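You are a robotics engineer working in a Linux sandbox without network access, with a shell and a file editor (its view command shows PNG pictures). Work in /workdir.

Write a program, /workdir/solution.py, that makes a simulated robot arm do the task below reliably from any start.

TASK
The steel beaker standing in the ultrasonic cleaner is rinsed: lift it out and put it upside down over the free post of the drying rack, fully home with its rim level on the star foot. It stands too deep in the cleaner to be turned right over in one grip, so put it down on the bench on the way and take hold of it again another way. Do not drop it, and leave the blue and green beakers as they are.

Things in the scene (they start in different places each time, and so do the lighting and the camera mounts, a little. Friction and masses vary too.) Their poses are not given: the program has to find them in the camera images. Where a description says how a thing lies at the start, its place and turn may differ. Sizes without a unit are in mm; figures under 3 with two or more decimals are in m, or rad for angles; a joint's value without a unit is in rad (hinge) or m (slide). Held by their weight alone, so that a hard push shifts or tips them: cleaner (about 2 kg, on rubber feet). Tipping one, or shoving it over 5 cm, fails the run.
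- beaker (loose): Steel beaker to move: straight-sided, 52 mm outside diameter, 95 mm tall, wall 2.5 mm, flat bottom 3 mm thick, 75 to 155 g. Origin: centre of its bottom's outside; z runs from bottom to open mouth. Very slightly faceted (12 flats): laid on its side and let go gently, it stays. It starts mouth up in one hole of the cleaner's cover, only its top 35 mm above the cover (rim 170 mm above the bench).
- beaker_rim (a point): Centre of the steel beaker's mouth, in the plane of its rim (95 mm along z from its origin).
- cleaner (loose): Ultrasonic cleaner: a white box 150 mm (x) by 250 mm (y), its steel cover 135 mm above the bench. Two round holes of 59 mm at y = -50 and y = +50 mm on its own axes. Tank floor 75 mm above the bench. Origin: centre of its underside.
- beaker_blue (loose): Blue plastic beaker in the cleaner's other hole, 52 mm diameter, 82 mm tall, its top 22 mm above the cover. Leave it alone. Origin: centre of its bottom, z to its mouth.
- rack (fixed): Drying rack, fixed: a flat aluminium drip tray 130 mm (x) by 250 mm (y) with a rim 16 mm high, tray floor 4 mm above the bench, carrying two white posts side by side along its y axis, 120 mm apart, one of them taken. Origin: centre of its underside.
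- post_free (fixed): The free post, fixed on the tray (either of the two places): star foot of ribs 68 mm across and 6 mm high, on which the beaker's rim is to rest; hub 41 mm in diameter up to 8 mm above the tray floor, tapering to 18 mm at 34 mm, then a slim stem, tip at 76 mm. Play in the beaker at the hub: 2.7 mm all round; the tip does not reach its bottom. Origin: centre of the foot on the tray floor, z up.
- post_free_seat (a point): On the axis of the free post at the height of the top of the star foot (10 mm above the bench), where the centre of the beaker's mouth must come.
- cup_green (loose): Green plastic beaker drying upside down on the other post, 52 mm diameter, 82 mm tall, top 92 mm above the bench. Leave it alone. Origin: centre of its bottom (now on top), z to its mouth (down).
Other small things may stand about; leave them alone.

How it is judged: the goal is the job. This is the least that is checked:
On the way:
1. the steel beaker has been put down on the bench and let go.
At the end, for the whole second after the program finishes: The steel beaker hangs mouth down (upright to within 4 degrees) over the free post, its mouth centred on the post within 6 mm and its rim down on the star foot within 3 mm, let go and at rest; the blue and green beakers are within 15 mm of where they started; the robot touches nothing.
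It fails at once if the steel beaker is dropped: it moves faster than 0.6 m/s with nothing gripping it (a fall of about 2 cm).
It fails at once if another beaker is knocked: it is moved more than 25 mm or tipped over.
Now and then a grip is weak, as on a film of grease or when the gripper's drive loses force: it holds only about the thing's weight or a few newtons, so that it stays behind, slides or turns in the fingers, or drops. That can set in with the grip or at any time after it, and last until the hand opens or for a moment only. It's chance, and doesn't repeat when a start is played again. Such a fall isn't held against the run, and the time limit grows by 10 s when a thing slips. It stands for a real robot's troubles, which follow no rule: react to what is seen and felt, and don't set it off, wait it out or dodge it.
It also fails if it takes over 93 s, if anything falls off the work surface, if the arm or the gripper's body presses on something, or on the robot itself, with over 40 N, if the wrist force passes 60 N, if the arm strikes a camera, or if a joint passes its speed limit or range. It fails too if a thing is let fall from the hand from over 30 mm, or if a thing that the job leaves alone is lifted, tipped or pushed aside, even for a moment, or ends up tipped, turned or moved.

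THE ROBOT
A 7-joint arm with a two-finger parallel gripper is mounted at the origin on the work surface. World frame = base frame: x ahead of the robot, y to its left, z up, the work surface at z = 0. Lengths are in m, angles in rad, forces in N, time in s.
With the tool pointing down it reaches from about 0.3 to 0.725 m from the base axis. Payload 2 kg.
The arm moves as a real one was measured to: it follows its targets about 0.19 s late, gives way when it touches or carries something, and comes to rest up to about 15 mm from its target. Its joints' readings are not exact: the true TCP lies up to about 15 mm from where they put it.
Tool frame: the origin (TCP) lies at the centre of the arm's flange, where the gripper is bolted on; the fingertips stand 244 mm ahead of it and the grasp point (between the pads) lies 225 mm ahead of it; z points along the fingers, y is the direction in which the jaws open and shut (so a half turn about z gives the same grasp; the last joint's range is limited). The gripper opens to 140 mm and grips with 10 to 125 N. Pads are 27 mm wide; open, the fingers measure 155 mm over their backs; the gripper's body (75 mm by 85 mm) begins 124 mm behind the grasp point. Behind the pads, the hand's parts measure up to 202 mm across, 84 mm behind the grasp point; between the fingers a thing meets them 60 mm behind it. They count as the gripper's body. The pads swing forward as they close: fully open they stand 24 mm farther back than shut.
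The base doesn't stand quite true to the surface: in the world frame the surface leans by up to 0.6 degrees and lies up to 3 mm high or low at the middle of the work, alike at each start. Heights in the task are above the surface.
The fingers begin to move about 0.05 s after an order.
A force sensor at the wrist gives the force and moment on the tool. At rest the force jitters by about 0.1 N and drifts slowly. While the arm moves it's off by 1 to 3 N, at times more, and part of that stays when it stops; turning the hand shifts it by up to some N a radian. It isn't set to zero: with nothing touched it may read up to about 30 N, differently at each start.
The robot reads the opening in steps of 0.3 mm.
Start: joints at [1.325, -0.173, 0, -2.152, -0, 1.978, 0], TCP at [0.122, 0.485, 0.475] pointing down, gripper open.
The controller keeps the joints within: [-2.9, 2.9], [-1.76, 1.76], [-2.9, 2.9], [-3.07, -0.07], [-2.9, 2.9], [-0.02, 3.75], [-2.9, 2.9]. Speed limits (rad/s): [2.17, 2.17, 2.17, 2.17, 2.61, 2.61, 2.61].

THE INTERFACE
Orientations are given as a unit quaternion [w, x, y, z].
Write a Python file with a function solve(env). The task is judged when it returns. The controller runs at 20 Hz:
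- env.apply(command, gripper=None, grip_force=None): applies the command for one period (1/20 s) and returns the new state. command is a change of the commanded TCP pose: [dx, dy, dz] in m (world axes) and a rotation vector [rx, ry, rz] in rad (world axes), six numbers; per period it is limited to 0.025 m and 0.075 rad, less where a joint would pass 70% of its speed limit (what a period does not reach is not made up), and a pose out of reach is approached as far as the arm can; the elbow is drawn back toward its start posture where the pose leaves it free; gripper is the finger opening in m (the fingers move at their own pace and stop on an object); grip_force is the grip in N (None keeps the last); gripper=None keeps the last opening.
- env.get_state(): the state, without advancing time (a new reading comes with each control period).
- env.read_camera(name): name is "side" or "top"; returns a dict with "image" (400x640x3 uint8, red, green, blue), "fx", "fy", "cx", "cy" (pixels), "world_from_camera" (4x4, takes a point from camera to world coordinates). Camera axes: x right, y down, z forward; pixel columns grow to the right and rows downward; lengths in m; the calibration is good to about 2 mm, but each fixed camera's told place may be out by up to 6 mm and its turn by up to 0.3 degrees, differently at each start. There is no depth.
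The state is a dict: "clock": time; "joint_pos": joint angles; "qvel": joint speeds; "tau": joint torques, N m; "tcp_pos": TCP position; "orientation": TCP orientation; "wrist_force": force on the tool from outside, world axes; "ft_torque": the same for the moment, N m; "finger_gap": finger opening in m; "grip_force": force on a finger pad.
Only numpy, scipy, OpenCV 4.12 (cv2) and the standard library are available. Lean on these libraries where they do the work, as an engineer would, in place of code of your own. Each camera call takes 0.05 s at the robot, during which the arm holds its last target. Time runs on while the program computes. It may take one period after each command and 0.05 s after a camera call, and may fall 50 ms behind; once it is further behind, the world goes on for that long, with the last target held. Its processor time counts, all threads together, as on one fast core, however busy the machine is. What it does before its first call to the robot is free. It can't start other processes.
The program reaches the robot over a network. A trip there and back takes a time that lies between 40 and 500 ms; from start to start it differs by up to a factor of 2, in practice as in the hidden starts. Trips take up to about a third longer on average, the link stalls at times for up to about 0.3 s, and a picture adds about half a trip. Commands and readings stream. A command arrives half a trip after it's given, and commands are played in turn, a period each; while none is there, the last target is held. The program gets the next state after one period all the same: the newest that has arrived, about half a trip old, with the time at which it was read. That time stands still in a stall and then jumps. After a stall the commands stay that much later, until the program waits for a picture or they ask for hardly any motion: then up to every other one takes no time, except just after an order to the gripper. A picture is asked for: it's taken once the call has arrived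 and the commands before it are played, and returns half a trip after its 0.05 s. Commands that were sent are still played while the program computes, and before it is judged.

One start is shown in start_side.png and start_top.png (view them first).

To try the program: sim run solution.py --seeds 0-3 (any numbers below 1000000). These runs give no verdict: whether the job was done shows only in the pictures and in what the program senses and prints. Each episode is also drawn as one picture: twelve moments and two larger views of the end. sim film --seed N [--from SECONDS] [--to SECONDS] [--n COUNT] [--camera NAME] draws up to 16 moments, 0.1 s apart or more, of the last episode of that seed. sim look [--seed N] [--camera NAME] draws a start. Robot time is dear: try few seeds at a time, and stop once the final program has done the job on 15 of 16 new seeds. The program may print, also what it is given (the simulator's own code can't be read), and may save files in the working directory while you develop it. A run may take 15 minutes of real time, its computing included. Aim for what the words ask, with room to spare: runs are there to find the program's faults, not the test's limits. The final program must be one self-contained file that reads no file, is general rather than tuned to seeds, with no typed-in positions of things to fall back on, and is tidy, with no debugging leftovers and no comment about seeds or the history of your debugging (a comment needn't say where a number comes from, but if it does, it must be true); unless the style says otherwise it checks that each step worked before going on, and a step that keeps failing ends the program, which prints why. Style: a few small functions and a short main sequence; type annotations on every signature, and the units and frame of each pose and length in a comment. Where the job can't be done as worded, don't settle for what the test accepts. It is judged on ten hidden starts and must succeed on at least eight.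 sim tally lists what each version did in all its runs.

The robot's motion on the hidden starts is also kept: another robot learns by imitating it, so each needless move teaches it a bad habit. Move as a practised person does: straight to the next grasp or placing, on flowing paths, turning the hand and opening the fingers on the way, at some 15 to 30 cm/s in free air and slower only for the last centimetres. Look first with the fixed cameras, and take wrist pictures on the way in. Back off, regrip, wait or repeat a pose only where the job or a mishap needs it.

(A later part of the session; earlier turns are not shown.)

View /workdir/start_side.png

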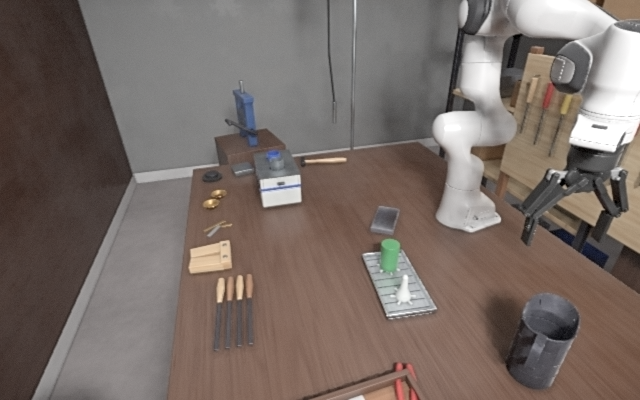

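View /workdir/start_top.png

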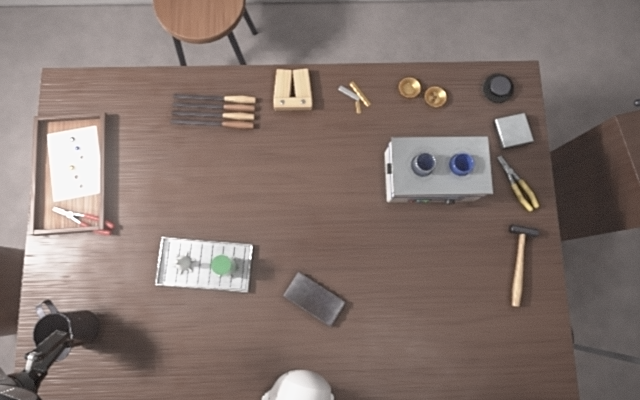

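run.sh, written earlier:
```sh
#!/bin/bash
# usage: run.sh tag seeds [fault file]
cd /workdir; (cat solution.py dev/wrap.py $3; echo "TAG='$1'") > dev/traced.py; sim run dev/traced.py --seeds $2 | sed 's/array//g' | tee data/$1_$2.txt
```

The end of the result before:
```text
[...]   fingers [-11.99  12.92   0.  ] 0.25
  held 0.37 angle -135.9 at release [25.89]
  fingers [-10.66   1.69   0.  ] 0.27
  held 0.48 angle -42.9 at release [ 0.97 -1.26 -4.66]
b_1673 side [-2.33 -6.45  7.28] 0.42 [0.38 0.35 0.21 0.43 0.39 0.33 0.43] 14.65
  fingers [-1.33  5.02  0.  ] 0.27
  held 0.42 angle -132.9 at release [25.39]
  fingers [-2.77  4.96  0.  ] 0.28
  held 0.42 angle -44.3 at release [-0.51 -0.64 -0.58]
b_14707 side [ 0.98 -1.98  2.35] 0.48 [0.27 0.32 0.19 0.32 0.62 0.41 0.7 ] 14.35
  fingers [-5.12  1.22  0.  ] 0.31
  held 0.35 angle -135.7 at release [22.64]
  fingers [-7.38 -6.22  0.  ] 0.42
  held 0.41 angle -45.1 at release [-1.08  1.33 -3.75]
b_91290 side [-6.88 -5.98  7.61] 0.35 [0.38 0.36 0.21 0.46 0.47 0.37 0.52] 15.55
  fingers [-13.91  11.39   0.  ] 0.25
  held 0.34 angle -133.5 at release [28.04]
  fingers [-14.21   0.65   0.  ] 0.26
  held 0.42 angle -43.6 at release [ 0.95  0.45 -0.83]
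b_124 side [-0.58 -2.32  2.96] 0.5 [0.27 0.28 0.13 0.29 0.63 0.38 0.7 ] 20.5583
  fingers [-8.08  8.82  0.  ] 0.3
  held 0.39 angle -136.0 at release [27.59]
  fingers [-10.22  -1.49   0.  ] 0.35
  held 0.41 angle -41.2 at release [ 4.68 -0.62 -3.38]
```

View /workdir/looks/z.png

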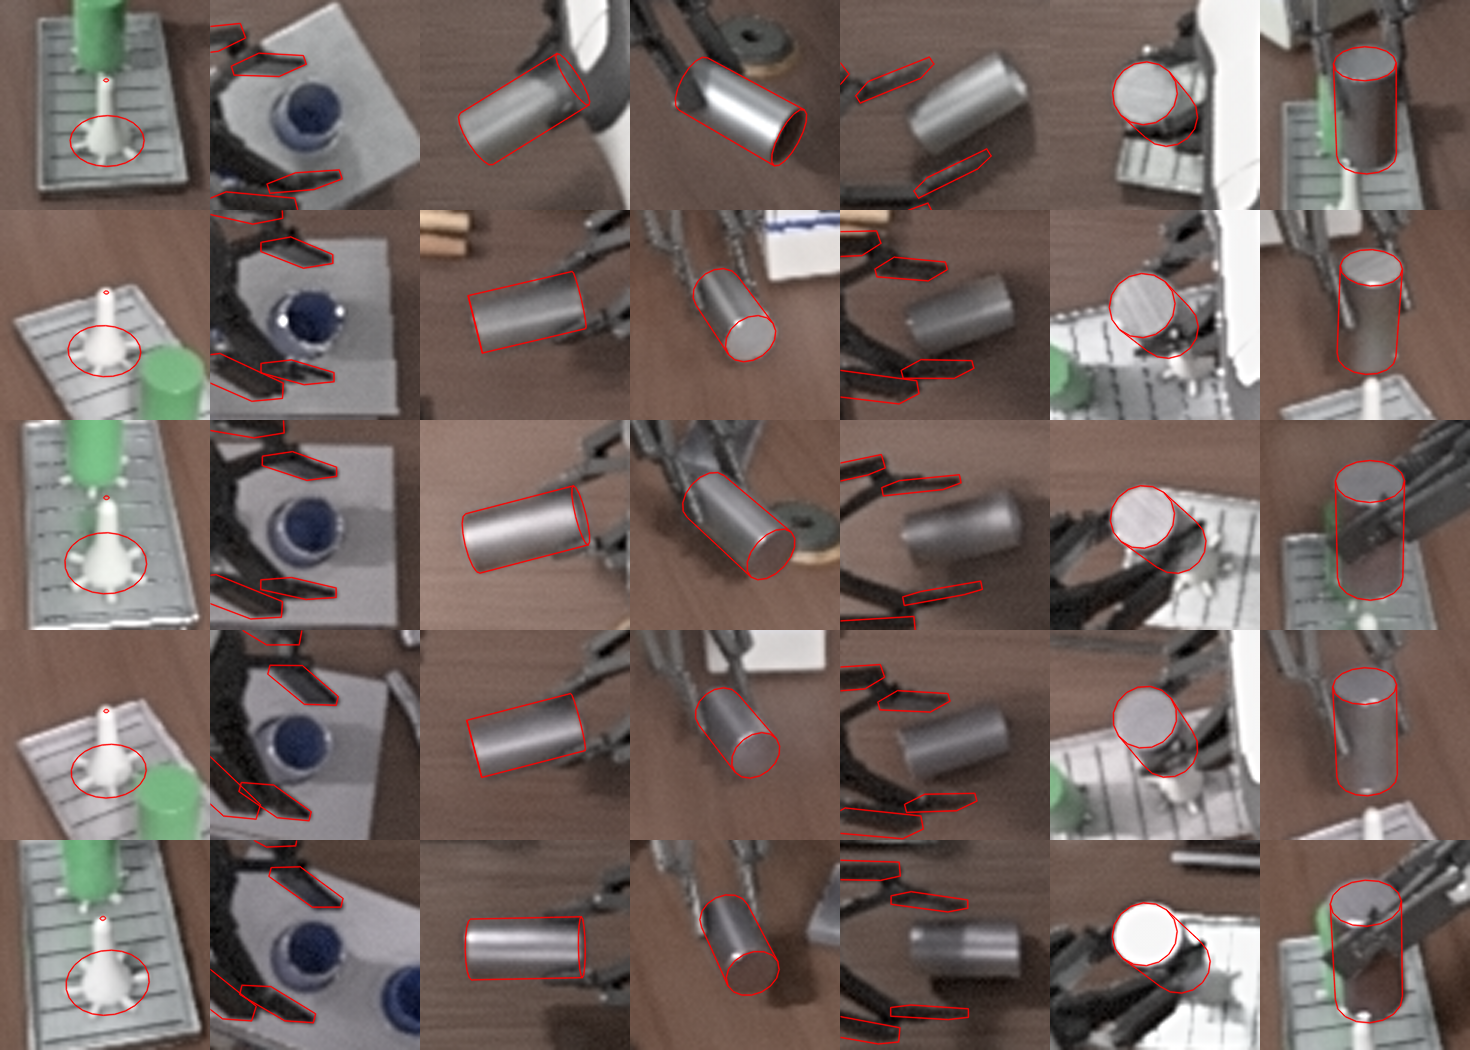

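```bash
cd /workdir; cat > dev/t6.py <<'E'
import sys;sys.path.insert(0,'.')
from solution import *;import pickle,re
np.set_printoptions(precision=2,suppress=True,linewidth=220)
names=[]
for a in sys.argv[1:]:names+=re.findall(r'saved (\S+)',open(a).read())
for name in names:
    r=pickle.load(open(f'data/{name}.pkl','rb'));sh=r['shots'];L=[l[3] for l in r['log']]
    class E:
        def read_camera(s,n):return sh[n=='side'][1]
    sc=survey(E());mouth=circle(sc.hole[None]+UP*LENGTH,BORE)[0];ring=circle(at_height(sc.hole[None],COVER_Z),.0295)[0]
    print(name,*[np.array([best_fit(lambda p:v.match([m+at_height(p,0.)[:,None]]),[.004]*2,50)[1] for v in [View(d) for n,d,s in sh if n=='top']]) for m in(mouth,ring)])
    for k in(2,4,7):
        i=next(i for i,s in enumerate(L) if s['clock']>sh[k][2]['clock']);M=np.array([np.linalg.norm(s['ft_torque']-L[i]['ft_torque']) for s in L[i:i+45]]);j=np.argmax(M>.3)
        print('   ',j,'noise',M[:j-1].max().round(2),'Fz',round(max(s['wrist_force'][2]-L[i]['wrist_force'][2] for s in L[i:i+j-1]),1),M[j-2:j+4])
E
python dev/t6.py data/b_1-5.txt
```

```text
b_90217 [0.69 0.67 0.53 0.53 0.53 0.53 0.53] [0.52 0.51 0.73 0.73 0.74 0.73 0.73]
    24 noise 0.06 Fz 1.4 [0.04 0.05 1.01 1.1  1.02 0.76]
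    27 noise 0.15 Fz 1.1 [0.13 0.13 0.43 1.56 0.41 0.19]
    29 noise 0.1 Fz 1.8 [0.08 0.08 0.91 1.28 0.69 0.79]
b_1673 [0.67 0.66 0.43 0.47 0.45 0.46 0.46] [0.53 0.45 0.73 0.66 0.73 0.73 0.73]
    24 noise 0.09 Fz 0.5 [0.04 0.03 0.96 1.39 1.31 0.9 ]
    34 noise 0.11 Fz 0.8 [0.03 0.03 0.88 0.54 0.7  0.23]
    28 noise 0.09 Fz 0.6 [0.08 0.07 0.61 1.01 0.89 0.64]
b_14707 [0.65 0.65 0.51 0.51 0.51 0.51 0.52] [0.61 0.58 0.75 0.74 0.75 0.75 0.75]
    24 noise 0.07 Fz 0.3 [0.04 0.04 0.72 1.19 0.84 1.03]
    34 noise 0.1 Fz 1.5 [0.07 0.07 1.   0.8  0.31 0.37]
    31 noise 0.14 Fz 1.9 [0.12 0.14 1.04 0.67 1.3  0.88]
b_91290 [0.64 0.66 0.29 0.3  0.3  0.3  0.29] [0.57 0.56 0.74 0.74 0.74 0.74 0.74]
    22 noise 0.1 Fz 1.8 [0.03 0.02 0.42 2.42 0.98 0.44]
    35 noise 0.15 Fz 0.7 [0.07 0.06 0.82 0.51 0.62 0.21]
    30 noise 0.12 Fz 0.8 [0.1  0.09 0.92 0.97 0.87 0.62]
b_124 [0.73 0.72 0.5  0.51 0.52 0.53 0.52] [0.57 0.54 0.7  0.75 0.74 0.74 0.74]
    24 noise 0.09 Fz 0.5 [0.06 0.25 0.99 0.93 0.85 0.78]
    32 noise 0.11 Fz 1.6 [0.08 0.07 1.   0.46 0.28 0.16]
    30 noise 0.18 Fz 1.2 [0.15 0.11 0.91 0.84 1.04 0.6 ]
```

```bash
cd /workdir; PYTHONPATH=dev python - <<'E'
from ed import Ed
with Ed() as e:
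    e.rep('''    """A step did not work; the message says how."""
''','''    """A step did not work and left the hand empty; the beaker can be looked for and gripped again."""


class Failure(Exception):
    """The job cannot go on."""
''')
    for m in('f"the {name} is not','"the beaker is nowhere','"the beaker lies where','"there is no room'):e.rep('Mishap('+m,'Failure('+m)
    e.span("def see_resting(","# ---------------------------------------------------------------- planning",'''def in_cleaner(top: View, scene: Scene) -> bool:
    """Whether the beaker's mouth shows over its hole, rather than the edge of the empty hole."""
    def match(z: float, radius: float) -> float:
        centre = at_height(scene.hole, z)
        return best_fit(lambda p: top.match(circle(centre + at_height(p, 0.0), radius), only_new=False),
                        [0.004] * 2, 50)[1]

    return match(TANK_Z + LENGTH, BORE) > max(match(COVER_Z, HOLE_RADIUS) - 0.06, CLEARLY_SEEN)


def see_resting(views: list[View], scene: Scene, guess: Beaker) -> Beaker | None:
    """The beaker's pose if it rests about where `guess` has it; `views` begins with the top view."""
    if np.allclose(guess.centre, scene.in_hole.centre):
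        return guess if in_cleaner(views[0], scene) else None
    beaker, quality = fit_beaker(views, guess, guess.centre, UP, [0.025, 0.025, 0.01, 0.3], 800)
    if quality < CLEARLY_SEEN:
        rival, rival_quality = fit_resting(views, scene, guess.centre, guess.axis)
        if rival_quality > quality + 0.04:
            return rival if rival_quality > CLEARLY_SEEN else None
    return beaker if quality > SEEN else None


def fit_resting(views: list[View], scene: Scene, spot: Array, last_axis: Array) -> tuple[Beaker, float]:
    """The best lying or standing pose near `spot` (m), mouth toward `last_axis`, and its match."""
    fits = []
    for axis, height, tries in ((heading(0.0), RADIUS, 3000), (UP, LENGTH / 2, 500)):
        guess = Beaker(at_height(spot, scene.floor(spot) + height), axis)
        fits.append(fit_beaker(views, guess, guess.centre, UP, [0.05, 0.05, 0.01, 1.8], tries))
    beaker, quality = max(fits, key=lambda fit: fit[1])
    return Beaker(beaker.centre, beaker.axis * np.copysign(1, beaker.axis @ last_axis)), quality


def search(views: list[View], scene: Scene, last_axis: Array) -> Beaker:
    """Look for the beaker wherever the top picture has changed most since the start."""
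    top, fits = views[0], []
    change = cv2.blur(np.clip(np.linalg.norm(top.new_slopes, axis=2) - 0.04, 0, 0.1), (35, 35))
    for _ in range(5):
        pixel = cv2.minMaxLoc(change)[3]
        cv2.circle(change, pixel, 25, 0, -1)
        high, low = (top.locate(np.array(pixel), z + RADIUS) for z in (COVER_Z, 0.0))
        fits.append(fit_resting(views, scene, high if scene.floor(high) == COVER_Z else low, last_axis))
    beaker, quality = max(fits, key=lambda fit: fit[1])
    if quality < SEEN:
        raise Failure("the beaker is nowhere to be seen")
    return beaker


''')
    e.rep("TRAY_SIZE, TRAY_Z, POST","HOLE_RADIUS = 0.0295\nTRAY_SIZE, TRAY_Z, POST")
    e.rep("    def distances(self",'''    @property
    def in_hole(self) -> Beaker:
        return Beaker(self.hole + UP * LENGTH / 2, UP)

    @property
    def on_post(self) -> Beaker:
        return Beaker(self.seat + UP * LENGTH / 2, -UP)

    def distances(self''')
    e.rep("Beaker(scene.seat + UP * LENGTH / 2, -UP), heading","scene.on_post, heading")
    e.span("def timed_path(","    window = np.hanning",'''def timed_path(start: Pose, joints: Array, legs: list[tuple[Pose, float]]) -> Pose:
    """One pose a period through the legs (end pose, speed in m/s), eased and with rounded corners."""
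    poses = [start] + [pose for pose, _ in legs]
    knots = Pose(np.array([pose.pos for pose in poses]), Rotation.concatenate([pose.rot for pose in poses]))
    moving = np.linalg.norm(np.diff(knots.pos, axis=0), axis=1) / [speed for _, speed in legs]
    turning = (knots.rot[1:] * knots.rot[:-1].inv()).magnitude() / TURN_RATE
    by_joints = np.abs(np.diff(reach(joints, knots)[0], axis=0)).max(axis=1) / JOINT_RATE
    times = np.append(0, np.cumsum(np.max([moving, turning, by_joints], axis=0) + 1e-4))
''')
    e.rep("make_interp_spline(times, [pose.pos for pose in poses], k=1)","make_interp_spline(times, knots.pos, k=1)")
    e.rep("Slerp(times, Rotation.concatenate([pose.rot for pose in poses]))","Slerp(times, knots.rot)")
    e.rep("TURN_RATE = 1.0                           # rad/s","TURN_RATE, JOINT_RATE = 1.0, 1.3          # rad/s of the hand, and of any joint")
    e.rep("FAST, LIFTING = 0.30, 0.18","FAST, LIFTING = 0.28, 0.18")
    e.rep("self.trim += 0.1 * error /","self.trim += 0.1 * np.clip(error, -TRIM_ERROR, TRIM_ERROR) /")
    e.rep("\nLEAN = np","TRIM_ERROR = np.repeat([0.008, 0.03], 3)  # m, rad: the most error that is put down to friction\n\nLEAN = np")
    e.rep("            self.opening = self.gap\n","            self.opening = OPEN_GAP\n")
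    e.span("    def move(self","    def work_fingers",'''    def move(self, legs: list[tuple[Pose, float]]) -> bool:
        """Sweep through the legs (end pose, speed in m/s); False if it had to back off from a bump."""
        path, unloaded = timed_path(self.aim, self.joints, legs), self.load
        for i in range(len(path.pos)):
            self.step(path[i])
            if np.linalg.norm((self.load - unloaded)[:3]) > BUMP_FORCE:
                for back in range(i, max(i - 3 * LAG, 0), -1):
                    self.step(path[back], free=False)
                return False
        return True

    def touch_down(self, goal: Pose) -> bool:
        """Lower the hand until it touches, which is expected at `goal`; False if it never does."""
        legs = [(goal.raised(0.015), CAREFUL), (goal.raised(-0.03), SLOW)]
        path, unloaded = timed_path(self.aim, self.joints, legs), self.load
        for i in range(len(path.pos)):
            self.step(path[i])
            load = self.load - unloaded
            if load[2] > 7 or np.linalg.norm(load[3:]) > 0.35:
                return True
        return False

    def slide_home(self, goal: Pose) -> None:
        """Lower the hand to just past `goal`, yielding sideways, or until it is firmly stopped."""
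        legs = [(goal.raised(TIP_Z), CAREFUL), (goal.raised(0.015), CAREFUL), (goal.raised(-0.025), SLOW)]
        path, unloaded = timed_path(self.aim, self.joints, legs), self.load
        give, pressed = np.zeros(3), 0
        for i in range(len(path.pos)):
            force = (self.load - unloaded)[:3]
            touching = force[2] > 2
            give += touching * 0.0004 * at_height(np.sign(force) * np.clip(np.abs(force) - 1.5, 0, 4), 0.0)
            pressed = pressed + 1 if force[2] > 5 else 0
            if pressed >= 3 or force[2] > BUMP_FORCE:
                return
            self.step(Pose(path.pos[i] + give, path.rot[i]), free=not touching)

    def close_on(self, pose: Pose) -> bool:
        """Close the fingers at `pose`; False unless they then hold something beaker-sized firmly."""
        self.work_fingers(0.045, pose, 10)
        self.opening = 0.0
        for _ in range(4 * LAG):
            self.step(self.aim, free=False)
            if self.state["grip_force"] > GRIP_FORCE / 2:
                return abs(self.gap - 2 * RADIUS) < 0.008
        return False

''')
    e.s=e.s[:e.s.index("def travel(")]+'''def travel(arm: Arm, scene: Scene, lift: float, end: Pose, held: Beaker | None = None,
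           loose: Beaker | None = None) -> bool:
    """Rise by `lift` m and sweep on to `end`; False if something was in the way."""
    poses = arch(scene, arm.aim.raised(lift), end, held, loose)
    return arm.move([(poses[0], LIFTING)] + [(pose, FAST) for pose in poses[1:]])


def lower_onto(arm: Arm, scene: Scene, grip: Pose, floor: float) -> None:
    """Bring the open fingers down to `grip`, feeling for the surface at `floor` m if it is close."""
    tips_above = grip.pos[2] + lowest_tip(grip.rot, OPEN_GAP)[2] - floor
    if tips_above > 0.02:
        if not arm.move([(grip, CAREFUL)]):
            raise Mishap("the fingers were stopped short of the grip")
        return
    touched = arm.touch_down(grip.raised(-tips_above))
    error = floor - arm.hand.pos[2] - lowest_tip(arm.hand.rot, arm.gap)[2]
    if not touched or error < -0.024:
        arm.move([(grip.raised(0.05), LIFTING)])
        raise Mishap("the fingers did not meet the surface beside the beaker")
    # The touch tells what the top camera cannot: where the hand is along its line of sight.
    sight = scene.start["top"].eye - grip.pos
    arm.offset += sight * error / sight[2]
    arm.trim[2] = 0.0  # friction holds the hand up only while it sinks


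def pick(arm: Arm, scene: Scene, beaker: Beaker) -> Beaker:
    """Grip the beaker where it rests; returns its pose in the hand frame."""
    grip, arm.opening = choose_grip(scene, arm.joints, beaker), OPEN_GAP
    astride = np.linalg.norm(arm.hand.pos - beaker.centre) < 0.06
    lift, hover = (0.02, 0.03) if astride else (0.0, 0.05)
    if not travel(arm, scene, lift, grip.raised(hover), loose=beaker):
        raise Mishap("the hand bumped into something")
    arm.offset += finger_shift(arm.look(scene, ("top",))[0], arm.hand, arm.gap)
    lower_onto(arm, scene, grip, scene.floor(beaker.centre))
    if not arm.close_on(grip):
        arm.work_fingers(OPEN_GAP, grip, 8)
        raise Mishap("the fingers got no firm grip on the beaker")
    return between_pads(beaker, arm.hand)


def between_pads(beaker: Beaker, hand: Pose) -> Beaker:
    """The beaker in the hand frame, centred and squared up as the closed pads hold it."""
    held = beaker.in_hand(hand)
    return Beaker(held.centre * (1 - JAW_AXIS), unit(held.axis * (1 - JAW_AXIS)))


def lift_needed(scene: Scene, beaker: Beaker) -> float:
    """How far (m) the beaker must rise straight up to be free of the hole, the post or the floor."""
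    at_post = np.linalg.norm((beaker.centre - scene.seat)[:2]) < 2 * RADIUS
    free_z = TIP_Z + 0.02 if at_post else scene.floor(beaker.centre) + 0.045
    lowest = beaker.centre[2] - max(RADIUS, abs(beaker.axis[2]) * LENGTH / 2)
    return max(free_z - lowest, 0.0)


def place(arm: Arm, scene: Scene, held: Beaker, to_post: bool) -> Beaker:
    """Put the held beaker on the post if wanted and possible, else on the bench; returns its pose."""
    for _ in range(MAX_PLACINGS):
        on_post = choose_post_placing(scene, arm.joints, held) if to_post else None
        goal, jaws = on_post or choose_bench_placing(scene, arm.joints, held)
        hover = holding_at(held, goal, jaws).raised(0.105 if on_post else 0.075)
        arrived = travel(arm, scene, lift_needed(scene, held.in_world(arm.aim)), hover, held)
        seen = see_held(arm.look(scene), arm.hand, held)
        before, held = held, between_pads(seen, arm.hand)
        arm.offset += seen.centre - held.in_world(arm.hand).centre
        if not arrived or held.axis @ before.axis < np.cos(0.1):
            print("The beaker has turned in the fingers." if arrived else "Something was in the way.")
            continue
        hand = holding_at(held, goal, jaws)
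        if on_post:
            arm.slide_home(hand)
        elif not arm.touch_down(hand):
            print("The beaker did not meet the bench.")
            continue
        short = arm.hand.pos[2] - hand.pos[2]
        if short < 0.01:
            arm.work_fingers(OPEN_GAP, Pose(at_height(arm.aim.pos, arm.hand.pos[2]), hand.rot), 8)
            return goal
        print(f"The beaker was stopped {1000 * short:.0f} mm short.")
        if on_post and abs(short - (TIP_Z - SEAT_Z)) < 0.012:
            held = Beaker(held.centre, -held.axis)  # the post's tip has met the closed end
    raise Failure("the beaker could not be put down")


def withdraw(arm: Arm) -> None:
    """Draw the open fingers back from the beaker."""
    hand = arm.aim
    arm.move([(Pose(hand.pos - 0.1 * hand.rot.apply(FINGER_AXIS), hand.rot).raised(0.02), LIFTING)])


def find_beaker(arm: Arm, scene: Scene, guess: Beaker, last_axis: Array) -> Beaker:
    """Check that the beaker is at `guess`; if not, clear the cameras' view and search for it."""
    beaker = see_resting(arm.look_past_fingers(scene), scene, guess)
    if beaker:
        return beaker
    aside = Pose(np.tile(arm.start.pos, (len(YAWS), 1)), leaning(YAWS, 0 * YAWS))
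    lift = max(scene.floor(arm.hand.pos) + 0.14 - arm.hand.pos[2], 0.0)
    travel(arm, scene, lift, aside[rate(scene, arm.joints, aside, ())[0].argmin()])
    views = arm.look_past_fingers(scene)
    for view in views:
        view.ignore(view.finger_mask(arm.start, 0.14) | view.arm_mask(REST_POSTURE))
    return scene.in_hole if in_cleaner(views[0], scene) else search(views, scene, last_axis)


def move_beaker(arm: Arm, scene: Scene, beaker: Beaker, to_post: bool) -> Beaker:
    """One grip and one putting down; returns where the beaker is seen afterward."""
    held = None
    try:
        held = pick(arm, scene, beaker)
        beaker = place(arm, scene, held, to_post)
    except Mishap as mishap:
        print(f"Trying again: {mishap}.")
        return find_beaker(arm, scene, beaker, (held.in_world(arm.hand) if held else beaker).axis)
    if beaker.stands:
        withdraw(arm)
    return find_beaker(arm, scene, beaker, beaker.axis)


def solve(env: Any) -> None:
    cv2.setNumThreads(1)
    try:
        scene, arm = survey(env), Arm(env)
        beaker, been_on_bench = scene.in_hole, False
        for _ in range(MAX_GRIPS):
            beaker = move_beaker(arm, scene, beaker, to_post=been_on_bench)
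            if beaker.stands and np.abs(beaker.centre - scene.on_post.centre).max() < 0.007:
                print("The beaker hangs on the post.")
                return
            been_on_bench |= scene.floor(beaker.centre) == 0
        raise Failure(f"the beaker is not on the post after {MAX_GRIPS} grips")
    except Failure as failure:
        print(f"Giving up: {failure}.")
'''
    e.rep("MAX_GRIPS = 7","MAX_GRIPS, MAX_PLACINGS = 7, 4            # in all; with one grip")
    e.rep("    def in_hand(","    @property\n    def stands(self) -> bool:\n        return abs(self.axis[2]) > 0.7\n\n    def in_hand(")
    e.rep("    if abs(beaker.axis[2]) > 0.7:\n        rot","    if beaker.stands:\n        rot")
E
cat > dev/fault.sh <<'E'
#!/bin/bash
# usage: fault.sh tag seed "[(pick no, from s, to s, gap, force),...]"
cat > /workdir/dev/f_$1.py <<F
def FAULT(ctx,s,g,f):
    for n,a,b,gap,force in $3:
        if ctx.get('picks')==n and a<=s['clock']-ctx['tp']<b and g==0:return gap,force
    return g,f
F
/workdir/dev/run.sh $1 $2 dev/f_$1.py
E
chmod +x dev/fault.sh
dev/fault.sh c 6 "[(1,0,.8,.056,60),(2,2.2,2.5,.06,60)]"; dev/fault.sh d 7 "[(2,1.2,1.5,.06,60)]"; python dev/show.py data/c_6.txt data/d_7.txt
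```

View /workdir/looks/z.png

```text
seed 6: ran (30.77 s, 0.7 s of it while the program computed)
  peaks (forces smoothed over 0.04 s; joint_speed as a share of its limit): {'wrist_N': 7.39, 'joint_speed': 0.49}
  printed:
      0.4 hole [ 0.498 -0.198  0.075] seat [0.645 0.216 0.01 ] side [-4.8 -6.8  7.3] 0.42
      4.2 fingers [-10.1   1.5   0. ] 0.32
      5.4 touch_down True err [-0.7 -1.   4.4] [-0.   0.9  0.4] off [-10.1   1.5   0. ]
      5.9 held [21.3 -0.  27. ] [-0.714 -0.    -0.7  ] gap 49.9 off [-9.4  0.9 -4.4] q [ 0.3  0.2 -0.3 -2.1 -0.7  1.9 -0.9]
      6.0 choose_bench_placing (([0.459, 0.103, 0.026]), ([-0.5  , -0.866,  0.   ]), ([ 0.866, -0.5  ,  0.   ])) 0.13
    Trying again: the beaker is not in the fingers.
      8.5 fingers [2.  3.4 0. ] 0.28
      9.9 touch_down True err [ 0.1 -0.3 -1. ] [-0.2 -0.  -0. ] off [-7.4  4.3 -4.4]
     10.5 held [20.9 -0.  27.5] [-0.713  0.    -0.701] gap 50.2 off [-7.6  4.5 -3.3] q [ 0.2  0.2 -0.2 -2.1 -0.8  1.9 -0.9]
     10.6 choose_bench_placing (([0.459, 0.103, 0.026]), ([-0.5  , -0.866,  0.   ]), ([ 0.866, -0.5  ,  0.   ])) 0.13
    Trying again: the beaker is not in the fingers.
     16.8   fit [0.437 0.03  0.029] [-1.  -1.3  3. ] [65.7] 0.46
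     16.8   fit [0.426 0.006 0.044] [-12.3 -24.9  -3.1] [-1.7] 0.26
     16.8   fit [0.442 0.042 0.036] [-28.6 -50.   10. ] [66.5] 0.28
     16.8   fit [0.444 0.05  0.044] [-25.8 -41.7  -4. ] [0.9] 0.24
     16.9   fit [0.434 0.021 0.022] [27.6 50.  -3.7] [65.7] 0.33
     16.9   fit [0.426 0.006 0.044] [19.5 35.1 -3.3] [2.3] 0.26
     16.9   fit [0.047 0.628 0.025] [32.8  7.6 -0.9] [26.] 0.09
     16.9   fit [0.041 0.589 0.045] [ 26.5 -32.2  -2.5] [0.4] 0.05
     17.0   fit [0.44  0.037 0.033] [ 40.1 -50.    7.5] [66.1] 0.3
     17.0   fit [0.444 0.05  0.043] [ 44.8 -37.   -4.1] [-0.7] 0.24
     20.1 fingers [-2.5 -5.9  0. ] 0.33
     21.7 touch_down True err [ 2.8 -1.9 -3.8] [-0.4  0.3  0.6] off [-10.1  -1.4  -3.3]
     22.3 held [-17.8  -0.    7.1] [-0.706 -0.     0.708] gap 49.9 off [-10.4  -1.6   0.4] q [ 0.5  0.6 -0.1 -1.9 -0.5  1.8 -0.5]
     22.3 choose_post_placing (([0.645, 0.216, 0.058]), ([-0., -0., -1.]), ([0.966, 0.259, 0.   ])) 0.01
     25.1   fit [0.641 0.222 0.162] [-5.   6.4  4.3] [0.7] 0.31
     27.4 slide_home None err [-2.1 -1.9 -1.6] [0.3 0.5 0.3] off [-13.6  -2.4   0.4]
     29.4   fit [0.647 0.218 0.061] [2.6 1.5 3.2] [-0.2] 0.18
     29.5   fit [0.643 0.179 0.038] [ -1.8 -37.2   2.4] [82.1] 0.12
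     29.5   fit [0.647 0.218 0.061] [2.4 1.6 3.2] [-3.4] 0.18
    The beaker hangs on the post.
    saved c_27303
seed 6 drawn, picture: /workdir/pics/film_10_6.png
1 run
seed 7: ran (38.51 s, 1.09 s of it while the program computed)
  peaks (forces smoothed over 0.04 s; joint_speed as a share of its limit): {'wrist_N': 22.64, 'joint_speed': 0.52}
  printed:
      0.4 hole [ 0.398 -0.43   0.075] seat [0.455 0.183 0.01 ] side [-2.5 -3.   4.3] 0.43
      5.1 fingers [-6.3  5.2  0. ] 0.26
      6.2 touch_down True err [-1.8 -0.1  5.9] [0.1 0.8 0.5] off [-6.3  5.2  0. ]
      6.8 held [23.8 -0.  24.6] [-0.714 -0.    -0.7  ] gap 49.0 off [-5.7  3.1 -5.9] q [-0.3  0.1 -0.3 -2.3 -1.1  2.3 -1.1]
      7.0 choose_bench_placing (([ 0.55 , -0.011,  0.026]), ([ 0.259, -0.966, -0.   ]), ([0.966, 0.259, 0.   ])) 0.14
     10.3   fit [ 0.556 -0.008  0.103] [1.1 7.6 7.5] [1.6] 0.41
     12.3 touch_down True err [ 0.4 -0.2 -2.3] [-0.1 -0.   0. ] off [-2.8  3.9 -5.9]
     13.4   fit [ 0.554 -0.013  0.027] [ 4.2 -2.1  1.4] [0.1] 0.44
     16.1 fingers [-6.1 -3.1  0. ] 0.32
     17.6 touch_down True err [ 0.3 -2.  -5.7] [-0.9  0.1 -0.3] off [-8.9  0.8 -5.9]
     18.1 held [-11.3  -0.    4.8] [-0.694  0.     0.72 ] gap 49.6 off [-10.1   0.6  -0.1] q [ 0.5  0.5 -0.1 -2.1 -1.   2.2 -0.7]
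     18.1 choose_post_placing (([0.455, 0.183, 0.058]), ([-0., -0., -1.]), ([1., 0., 0.])) 0.01
    Trying again: the beaker is not in the fingers.
     20.4   fit [0.529 0.001 0.027] [-25.   14.5  -0.9] [5.5] 0.05
     20.4   fit [0.515 0.02  0.028] [-39.4  33.6   2.4] [-82.9] 0.14
     20.4   fit [ 0.509 -0.003  0.049] [-45.    9.6   1.6] [6.1] 0.07
     23.2   fit [0.506 0.099 0.032] [-1.7  6.6  5.6] [-85.5] 0.35
     23.3   fit [0.51  0.074 0.045] [  2.5 -18.7  -2.9] [2.2] 0.19
     23.3   fit [ 0.018 -0.076  0.026] [11.2  9.2 -0.3] [55.8] 0.11
     23.3   fit [ 0.015 -0.095  0.046] [ 7.6 -9.8 -1.9] [-4.] 0.08
     23.3   fit [0.504 0.073 0.029] [-27.9  45.3   2.9] [-81.2] 0.26
     23.4   fit [0.5   0.021 0.043] [-31.4  -6.5  -4.5] [1.7] 0.17
     23.4   fit [ 0.003 -0.027  0.027] [-4.5 -5.   1.1] [-56.7] 0.1
     23.4   fit [ 0.017 -0.053  0.047] [  9.8 -30.8  -0.2] [2.3] 0.07
     23.4   fit [ 0.417 -0.415  0.161] [15.  -0.5 -0.1] [10.3] 0.1
     23.5   fit [ 0.39  -0.398  0.182] [-12.9  16.4  -0.3] [1.8] 0.17
     26.4 fingers [0. 0. 0.] 0.06
     27.8 touch_down True err [2.1 0.1 0.3] [-0.1  0.2  0. ] off [-10.1   0.6  -0.1]
     28.3 held [ -2.  -0. -12.] [-1.     0.    -0.008] gap 50.9 off [-10.1   0.6  -0.4] q [ 0.3  0.2 -0.1 -2.3  0.1  2.6 -1.5]
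     28.3 choose_post_placing None 0.01
     28.4 choose_bench_placing (([ 0.468, -0.047,  0.026]), ([-0., -1., -0.]), ([1., 0., 0.])) 0.16
     30.2   fit [ 0.476 -0.053  0.108] [ 4.6 -7.7  8.4] [2.9] 0.19
     30.2   fit [ 0.477 -0.045  0.106] [5.3 2.3 6.3] [12.4] 0.26
    The beaker has turned in the fingers.
     30.2 choose_post_placing None 0.01
     30.3 choose_bench_placing (([ 0.55 , -0.011,  0.026]), ([-0., -1., -0.]), ([1., 0., 0.])) 0.15
     31.7   fit [ 0.542 -0.006  0.1  ] [-2.   0.3 -0.9] [-0.] 0.34
     32.9 touch_down True err [-5.3 -1.8 10.7] [-0.4  1.  -0.2] off [-6.7  0.6 -0.4]
    The beaker was stopped 11 mm short.
     32.9 choose_post_placing None 0.01
     33.0 choose_bench_placing (([ 0.55 , -0.011,  0.026]), ([-0., -1., -0.]), ([1., 0., 0.])) 0.11
     34.3   fit [ 0.567 -0.016  0.093] [-0.1 -1.3  0.1] [0.2] 0.34
     35.6 touch_down True err [-1.3  0.6 10.3] [-0.1  1.2  0.9] off [-6.7  0.6 -0.4]
    The beaker was stopped 10 mm short.
     35.6 choose_post_placing None 0.01
     35.7 choose_bench_placing (([ 0.55 , -0.011,  0.026]), ([-0., -1., -0.]), ([1., 0., 0.])) 0.13
     37.1   fit [ 0.551 -0.01   0.037] [-0.7 -1.3  0.8] [0.6] 0.32
    Something was in the way.
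    Giving up: the beaker could not be put down.
    saved d_86932
seed 7 drawn, picture: /workdir/pics/film_11_7.png
1 run
```

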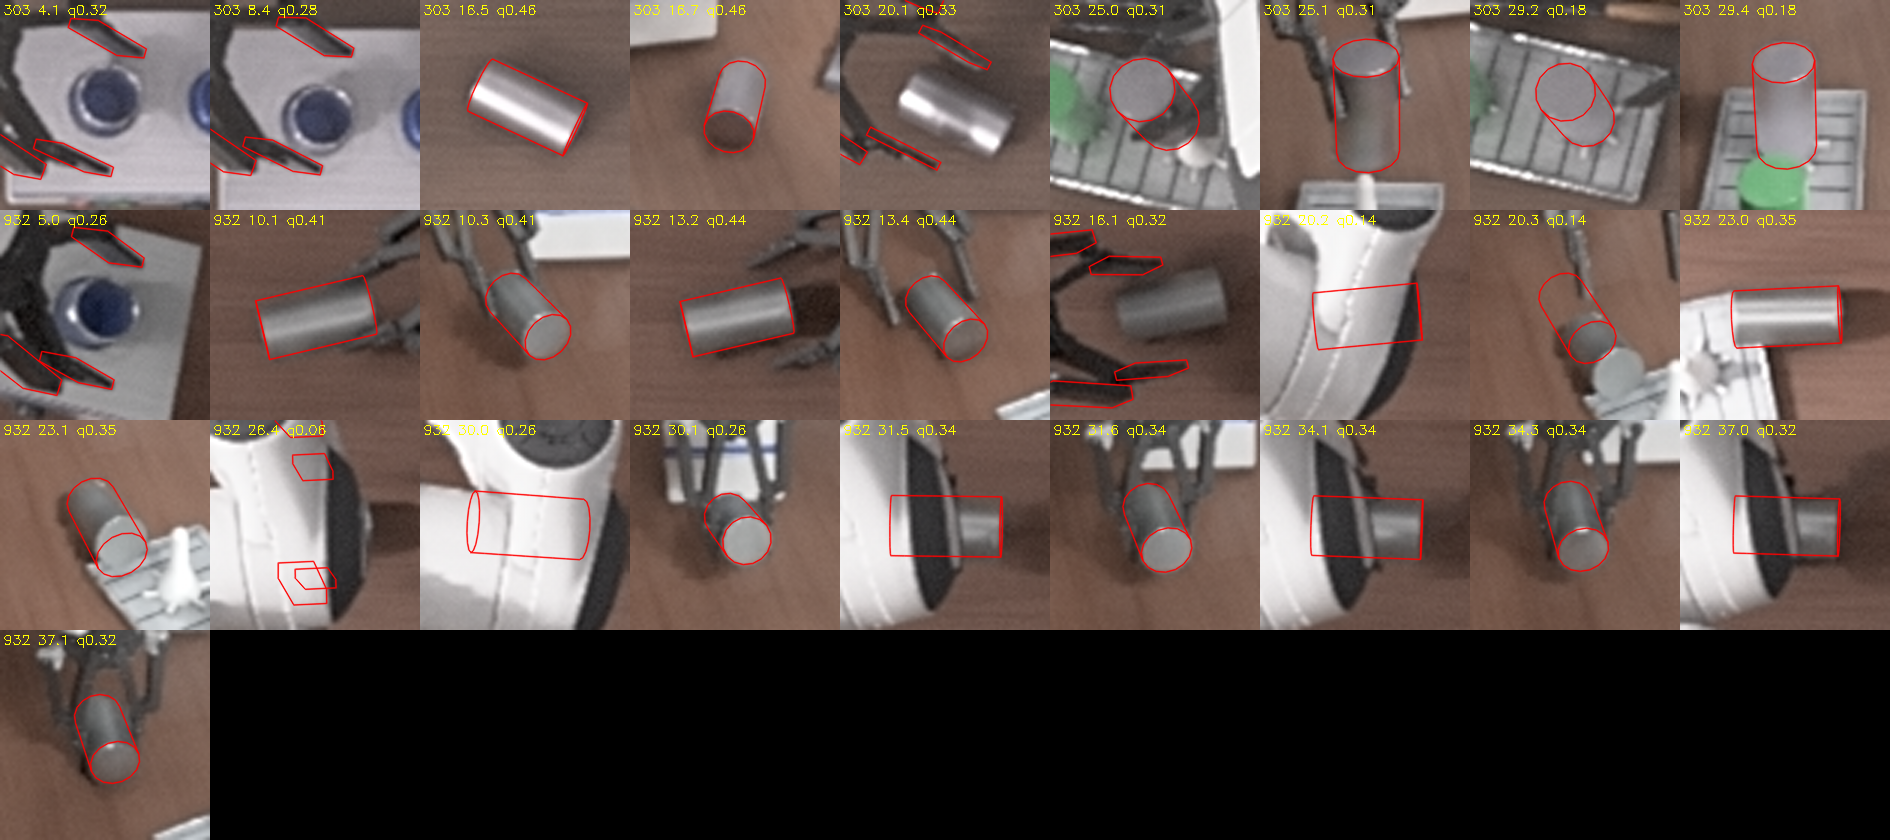

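```bash
cd /workdir; PYTHONPATH=dev python - <<'E'
from ed import Ed
with Ed() as e:
    e.rep("edge / (edge + 0.1)","edge / (edge + EDGE_SLOPE)")
    e.rep("SEEN, CLEARLY_SEEN =","EDGE_SLOPE = 0.1                          # change of tone a pixel that counts as half an edge\nSEEN, CLEARLY_SEEN =")
    e.rep('''world axes, not zeroed."""
        return np.concatenate([self.state["wrist_force"], self.state["ft_torque"]])''','''world axes, counted from the last look."""
        return np.concatenate([self.state["wrist_force"], self.state["ft_torque"]]) - self.tare''')
    e.rep("# m, as ordered\n","# m, as ordered\n        self.tare = np.concatenate([self.state[\"wrist_force\"], self.state[\"ft_torque\"]])\n")
    e.s=e.s.replace("path, unloaded = timed_path(self.aim, self.joints, legs), self.load","path = timed_path(self.aim, self.joints, legs)").replace("(self.load - unloaded)[:3]","self.load[:3]")
    e.rep("            load = self.load - unloaded\n            if load[2] > 7 or np.linalg.norm(load[3:]) > 0.35:","            if self.load[2] > 7 or np.linalg.norm(self.load[3:]) > 0.35:")
    e.rep("        views = [View(shot, scene","        self.tare += self.load\n        views = [View(shot, scene")
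    e.rep("arm.trim[2] = 0.0  # friction holds the hand up only while it sinks","arm.trim[2] = 0.004  # m: from here the hand rises, and friction acts the other way")
    e.rep("side_grips(at_height(beaker.centre, scene.floor(beaker.centre) + RADIUS), rot)","side_grips(at_height(beaker.centre, max(beaker.centre[2], floor + RADIUS)), rot)")
    e.rep("    if beaker.stands:\n        rot","    floor = scene.floor(beaker.centre)\n    if beaker.stands:\n        rot")
    e.rep("scene.floor(beaker.centre) + 0.024)","floor + 0.024)")
    e.rep("detour = 12 * (np.sin(LEAN) - rot.apply(FINGER_AXIS) @ beaker.axis)","detour = np.minimum(20 * (np.sin(LEAN) - rot.apply(FINGER_AXIS) @ heading(yaw)), 10)")
    e.rep('''    beaker, quality = max(fits, key=lambda fit: fit[1])
    return Beaker(beaker.centre, beaker.axis * np''','''    lying, quality = fits[0]
    propped = fit_beaker(views, lying, lying.centre, np.cross(UP, lying.axis), [0.015, 0.015, 0.02, 0.6], 800)
    if propped[1] > quality + 0.03 and propped[0].centre[2] > scene.floor(spot) + RADIUS:
        fits[0] = propped
    beaker, quality = max(fits, key=lambda fit: fit[1])
    return Beaker(beaker.centre, beaker.axis * np''')
E
cat > dev/t4.py <<'E'
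import sys;sys.path.insert(0,'.')
from solution import *;import solution as S;import pickle,re
np.set_printoptions(precision=2,suppress=True,linewidth=220)
names=[];C=[]
for a in sys.argv[1:]:names+=re.findall(r'saved (\S+)',open(a).read())
def hand(s):R=Rotation.from_quat(s['orientation'],scalar_first=True);return Pose(s['tcp_pos']+R.apply([0,0,.225])+[-.006,.002,0],R)
for name in names:
    r=pickle.load(open(f'data/{name}.pkl','rb'));sh=r['shots']
    class E:
        def read_camera(s,n):return sh[n=='side'][1]
    sc=survey(E())
    def V(i,f):
        n,d,s=sh[i];v=View(d,sc.start[n].shift);v.ignore_unchanged(sc.start[n]);v.ignore(v.arm_mask(s['joint_pos']))
        if f:v.ignore(v.finger_mask(hand(s),s['finger_gap']))
        return v
    for kind,n,k,p,a,g,q in r['ev']:
        if any(e[1]==n and e[-1]>q for e in r['ev']):continue
        s=sh[n-1][2];op=s['finger_gap']>.06 and kind=='b';C.append((sc,[V(i,op) for i in range(n-k,n)],'fing' if kind=='f' else 'held' if not op else 'post' if abs(a[2])>.7 else 'lying',Beaker(p,a),hand(s)))
for k in(.1,.05,.025):
    S.EDGE_SLOPE=k;D={}
    for sc,vs,kind,b,h in C:
        add=lambda n,v:D.setdefault(n,[]).append(v);f=lambda b:fit_beaker(vs,b,b.centre,UP,[.025,.025,.01,.3],800)[1]
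        if kind=='fing':
            bf=S.best_fit;S.best_fit=lambda *a:(lambda r:(add('fing',r[1]),r)[1])(bf(*a));finger_shift(vs[0],h,.09);S.best_fit=bf;continue
        add(kind,f(b))
        if kind=='lying':add('null post',f(sc.on_post));add('null hole',fit_resting(vs,sc,sc.hole,UP)[1]);add('null near',max(f(Beaker(b.centre+.1*heading(y),b.axis)) for y in np.arange(6.)))
        if kind=='post':g=Beaker(at_height(b.centre,.036),heading(0.));add('post as lying',fit_beaker(vs,g,g.centre,UP,[.05,.05,.01,1.8],3000)[1])
        if kind=='held':
            j=h.rot.apply(JAW_AXIS);add('held wrong .4rad',max(fit_beaker(vs,Beaker(h.pos+R.apply(b.centre-h.pos),R.apply(b.axis)),h.pos,j,[.018,.018,.015,.08],600)[1] for R in Rotation.from_rotvec([j*.4,-j*.4])))
    print(k)
    for n,v in D.items():print('  ',n,np.array(v))
E
python dev/t4.py data/b_1-5.txt data/c_6.txt
```

```text
0.1
   fing [0.25 0.27 0.26 0.28 0.3  0.42 0.24 0.26 0.3  0.34 0.32 0.28 0.33]
   held [0.39 0.48 0.43 0.39 0.35 0.39 0.34 0.42 0.39 0.4  0.32]
   held wrong .4rad [0.26 0.34 0.3  0.29 0.26 0.28 0.24 0.27 0.28 0.29 0.22]
   lying [0.47 0.41 0.36 0.37 0.46 0.47]
   null post [0.03 0.03 0.01 0.02 0.03 0.  ]
   null hole [0.19 0.13 0.19 0.17 0.2  0.17]
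   null near [0.12 0.18 0.12 0.18 0.18 0.12]
   post [0.27 0.26 0.26 0.22 0.26 0.19]
   post as lying [0.16 0.16 0.18 0.15 0.14 0.11]
0.05
   fing [0.31 0.37 0.32 0.37 0.38 0.51 0.3  0.34 0.37 0.44 0.41 0.37 0.44]
   held [0.5  0.61 0.57 0.51 0.49 0.51 0.48 0.55 0.53 0.49 0.44]
   held wrong .4rad [0.36 0.45 0.42 0.39 0.38 0.38 0.36 0.38 0.4  0.37 0.31]
   lying [0.6  0.53 0.49 0.5  0.6  0.61]
   null post [0.04 0.06 0.02 0.03 0.06 0.01]
   null hole [0.25 0.21 0.26 0.24 0.27 0.25]
   null near [0.16 0.26 0.18 0.26 0.23 0.17]
   post [0.38 0.36 0.37 0.32 0.36 0.27]
   post as lying [0.24 0.24 0.28 0.23 0.24 0.18]
0.025
   fing [0.37 0.47 0.38 0.44 0.44 0.59 0.36 0.42 0.43 0.53 0.49 0.44 0.54]
   held [0.6  0.72 0.69 0.62 0.62 0.61 0.61 0.67 0.66 0.57 0.56]
   held wrong .4rad [0.47 0.58 0.55 0.49 0.51 0.47 0.47 0.47 0.51 0.46 0.41]
   lying [0.71 0.64 0.61 0.63 0.71 0.74]
   null post [0.06 0.1  0.04 0.06 0.09 0.02]
   null hole [0.31 0.28 0.34 0.3  0.35 0.34]
   null near [0.21 0.35 0.23 0.34 0.3  0.24]
   post [0.49 0.46 0.49 0.42 0.46 0.36]
   post as lying [0.33 0.34 0.37 0.33 0.33 0.25]
```

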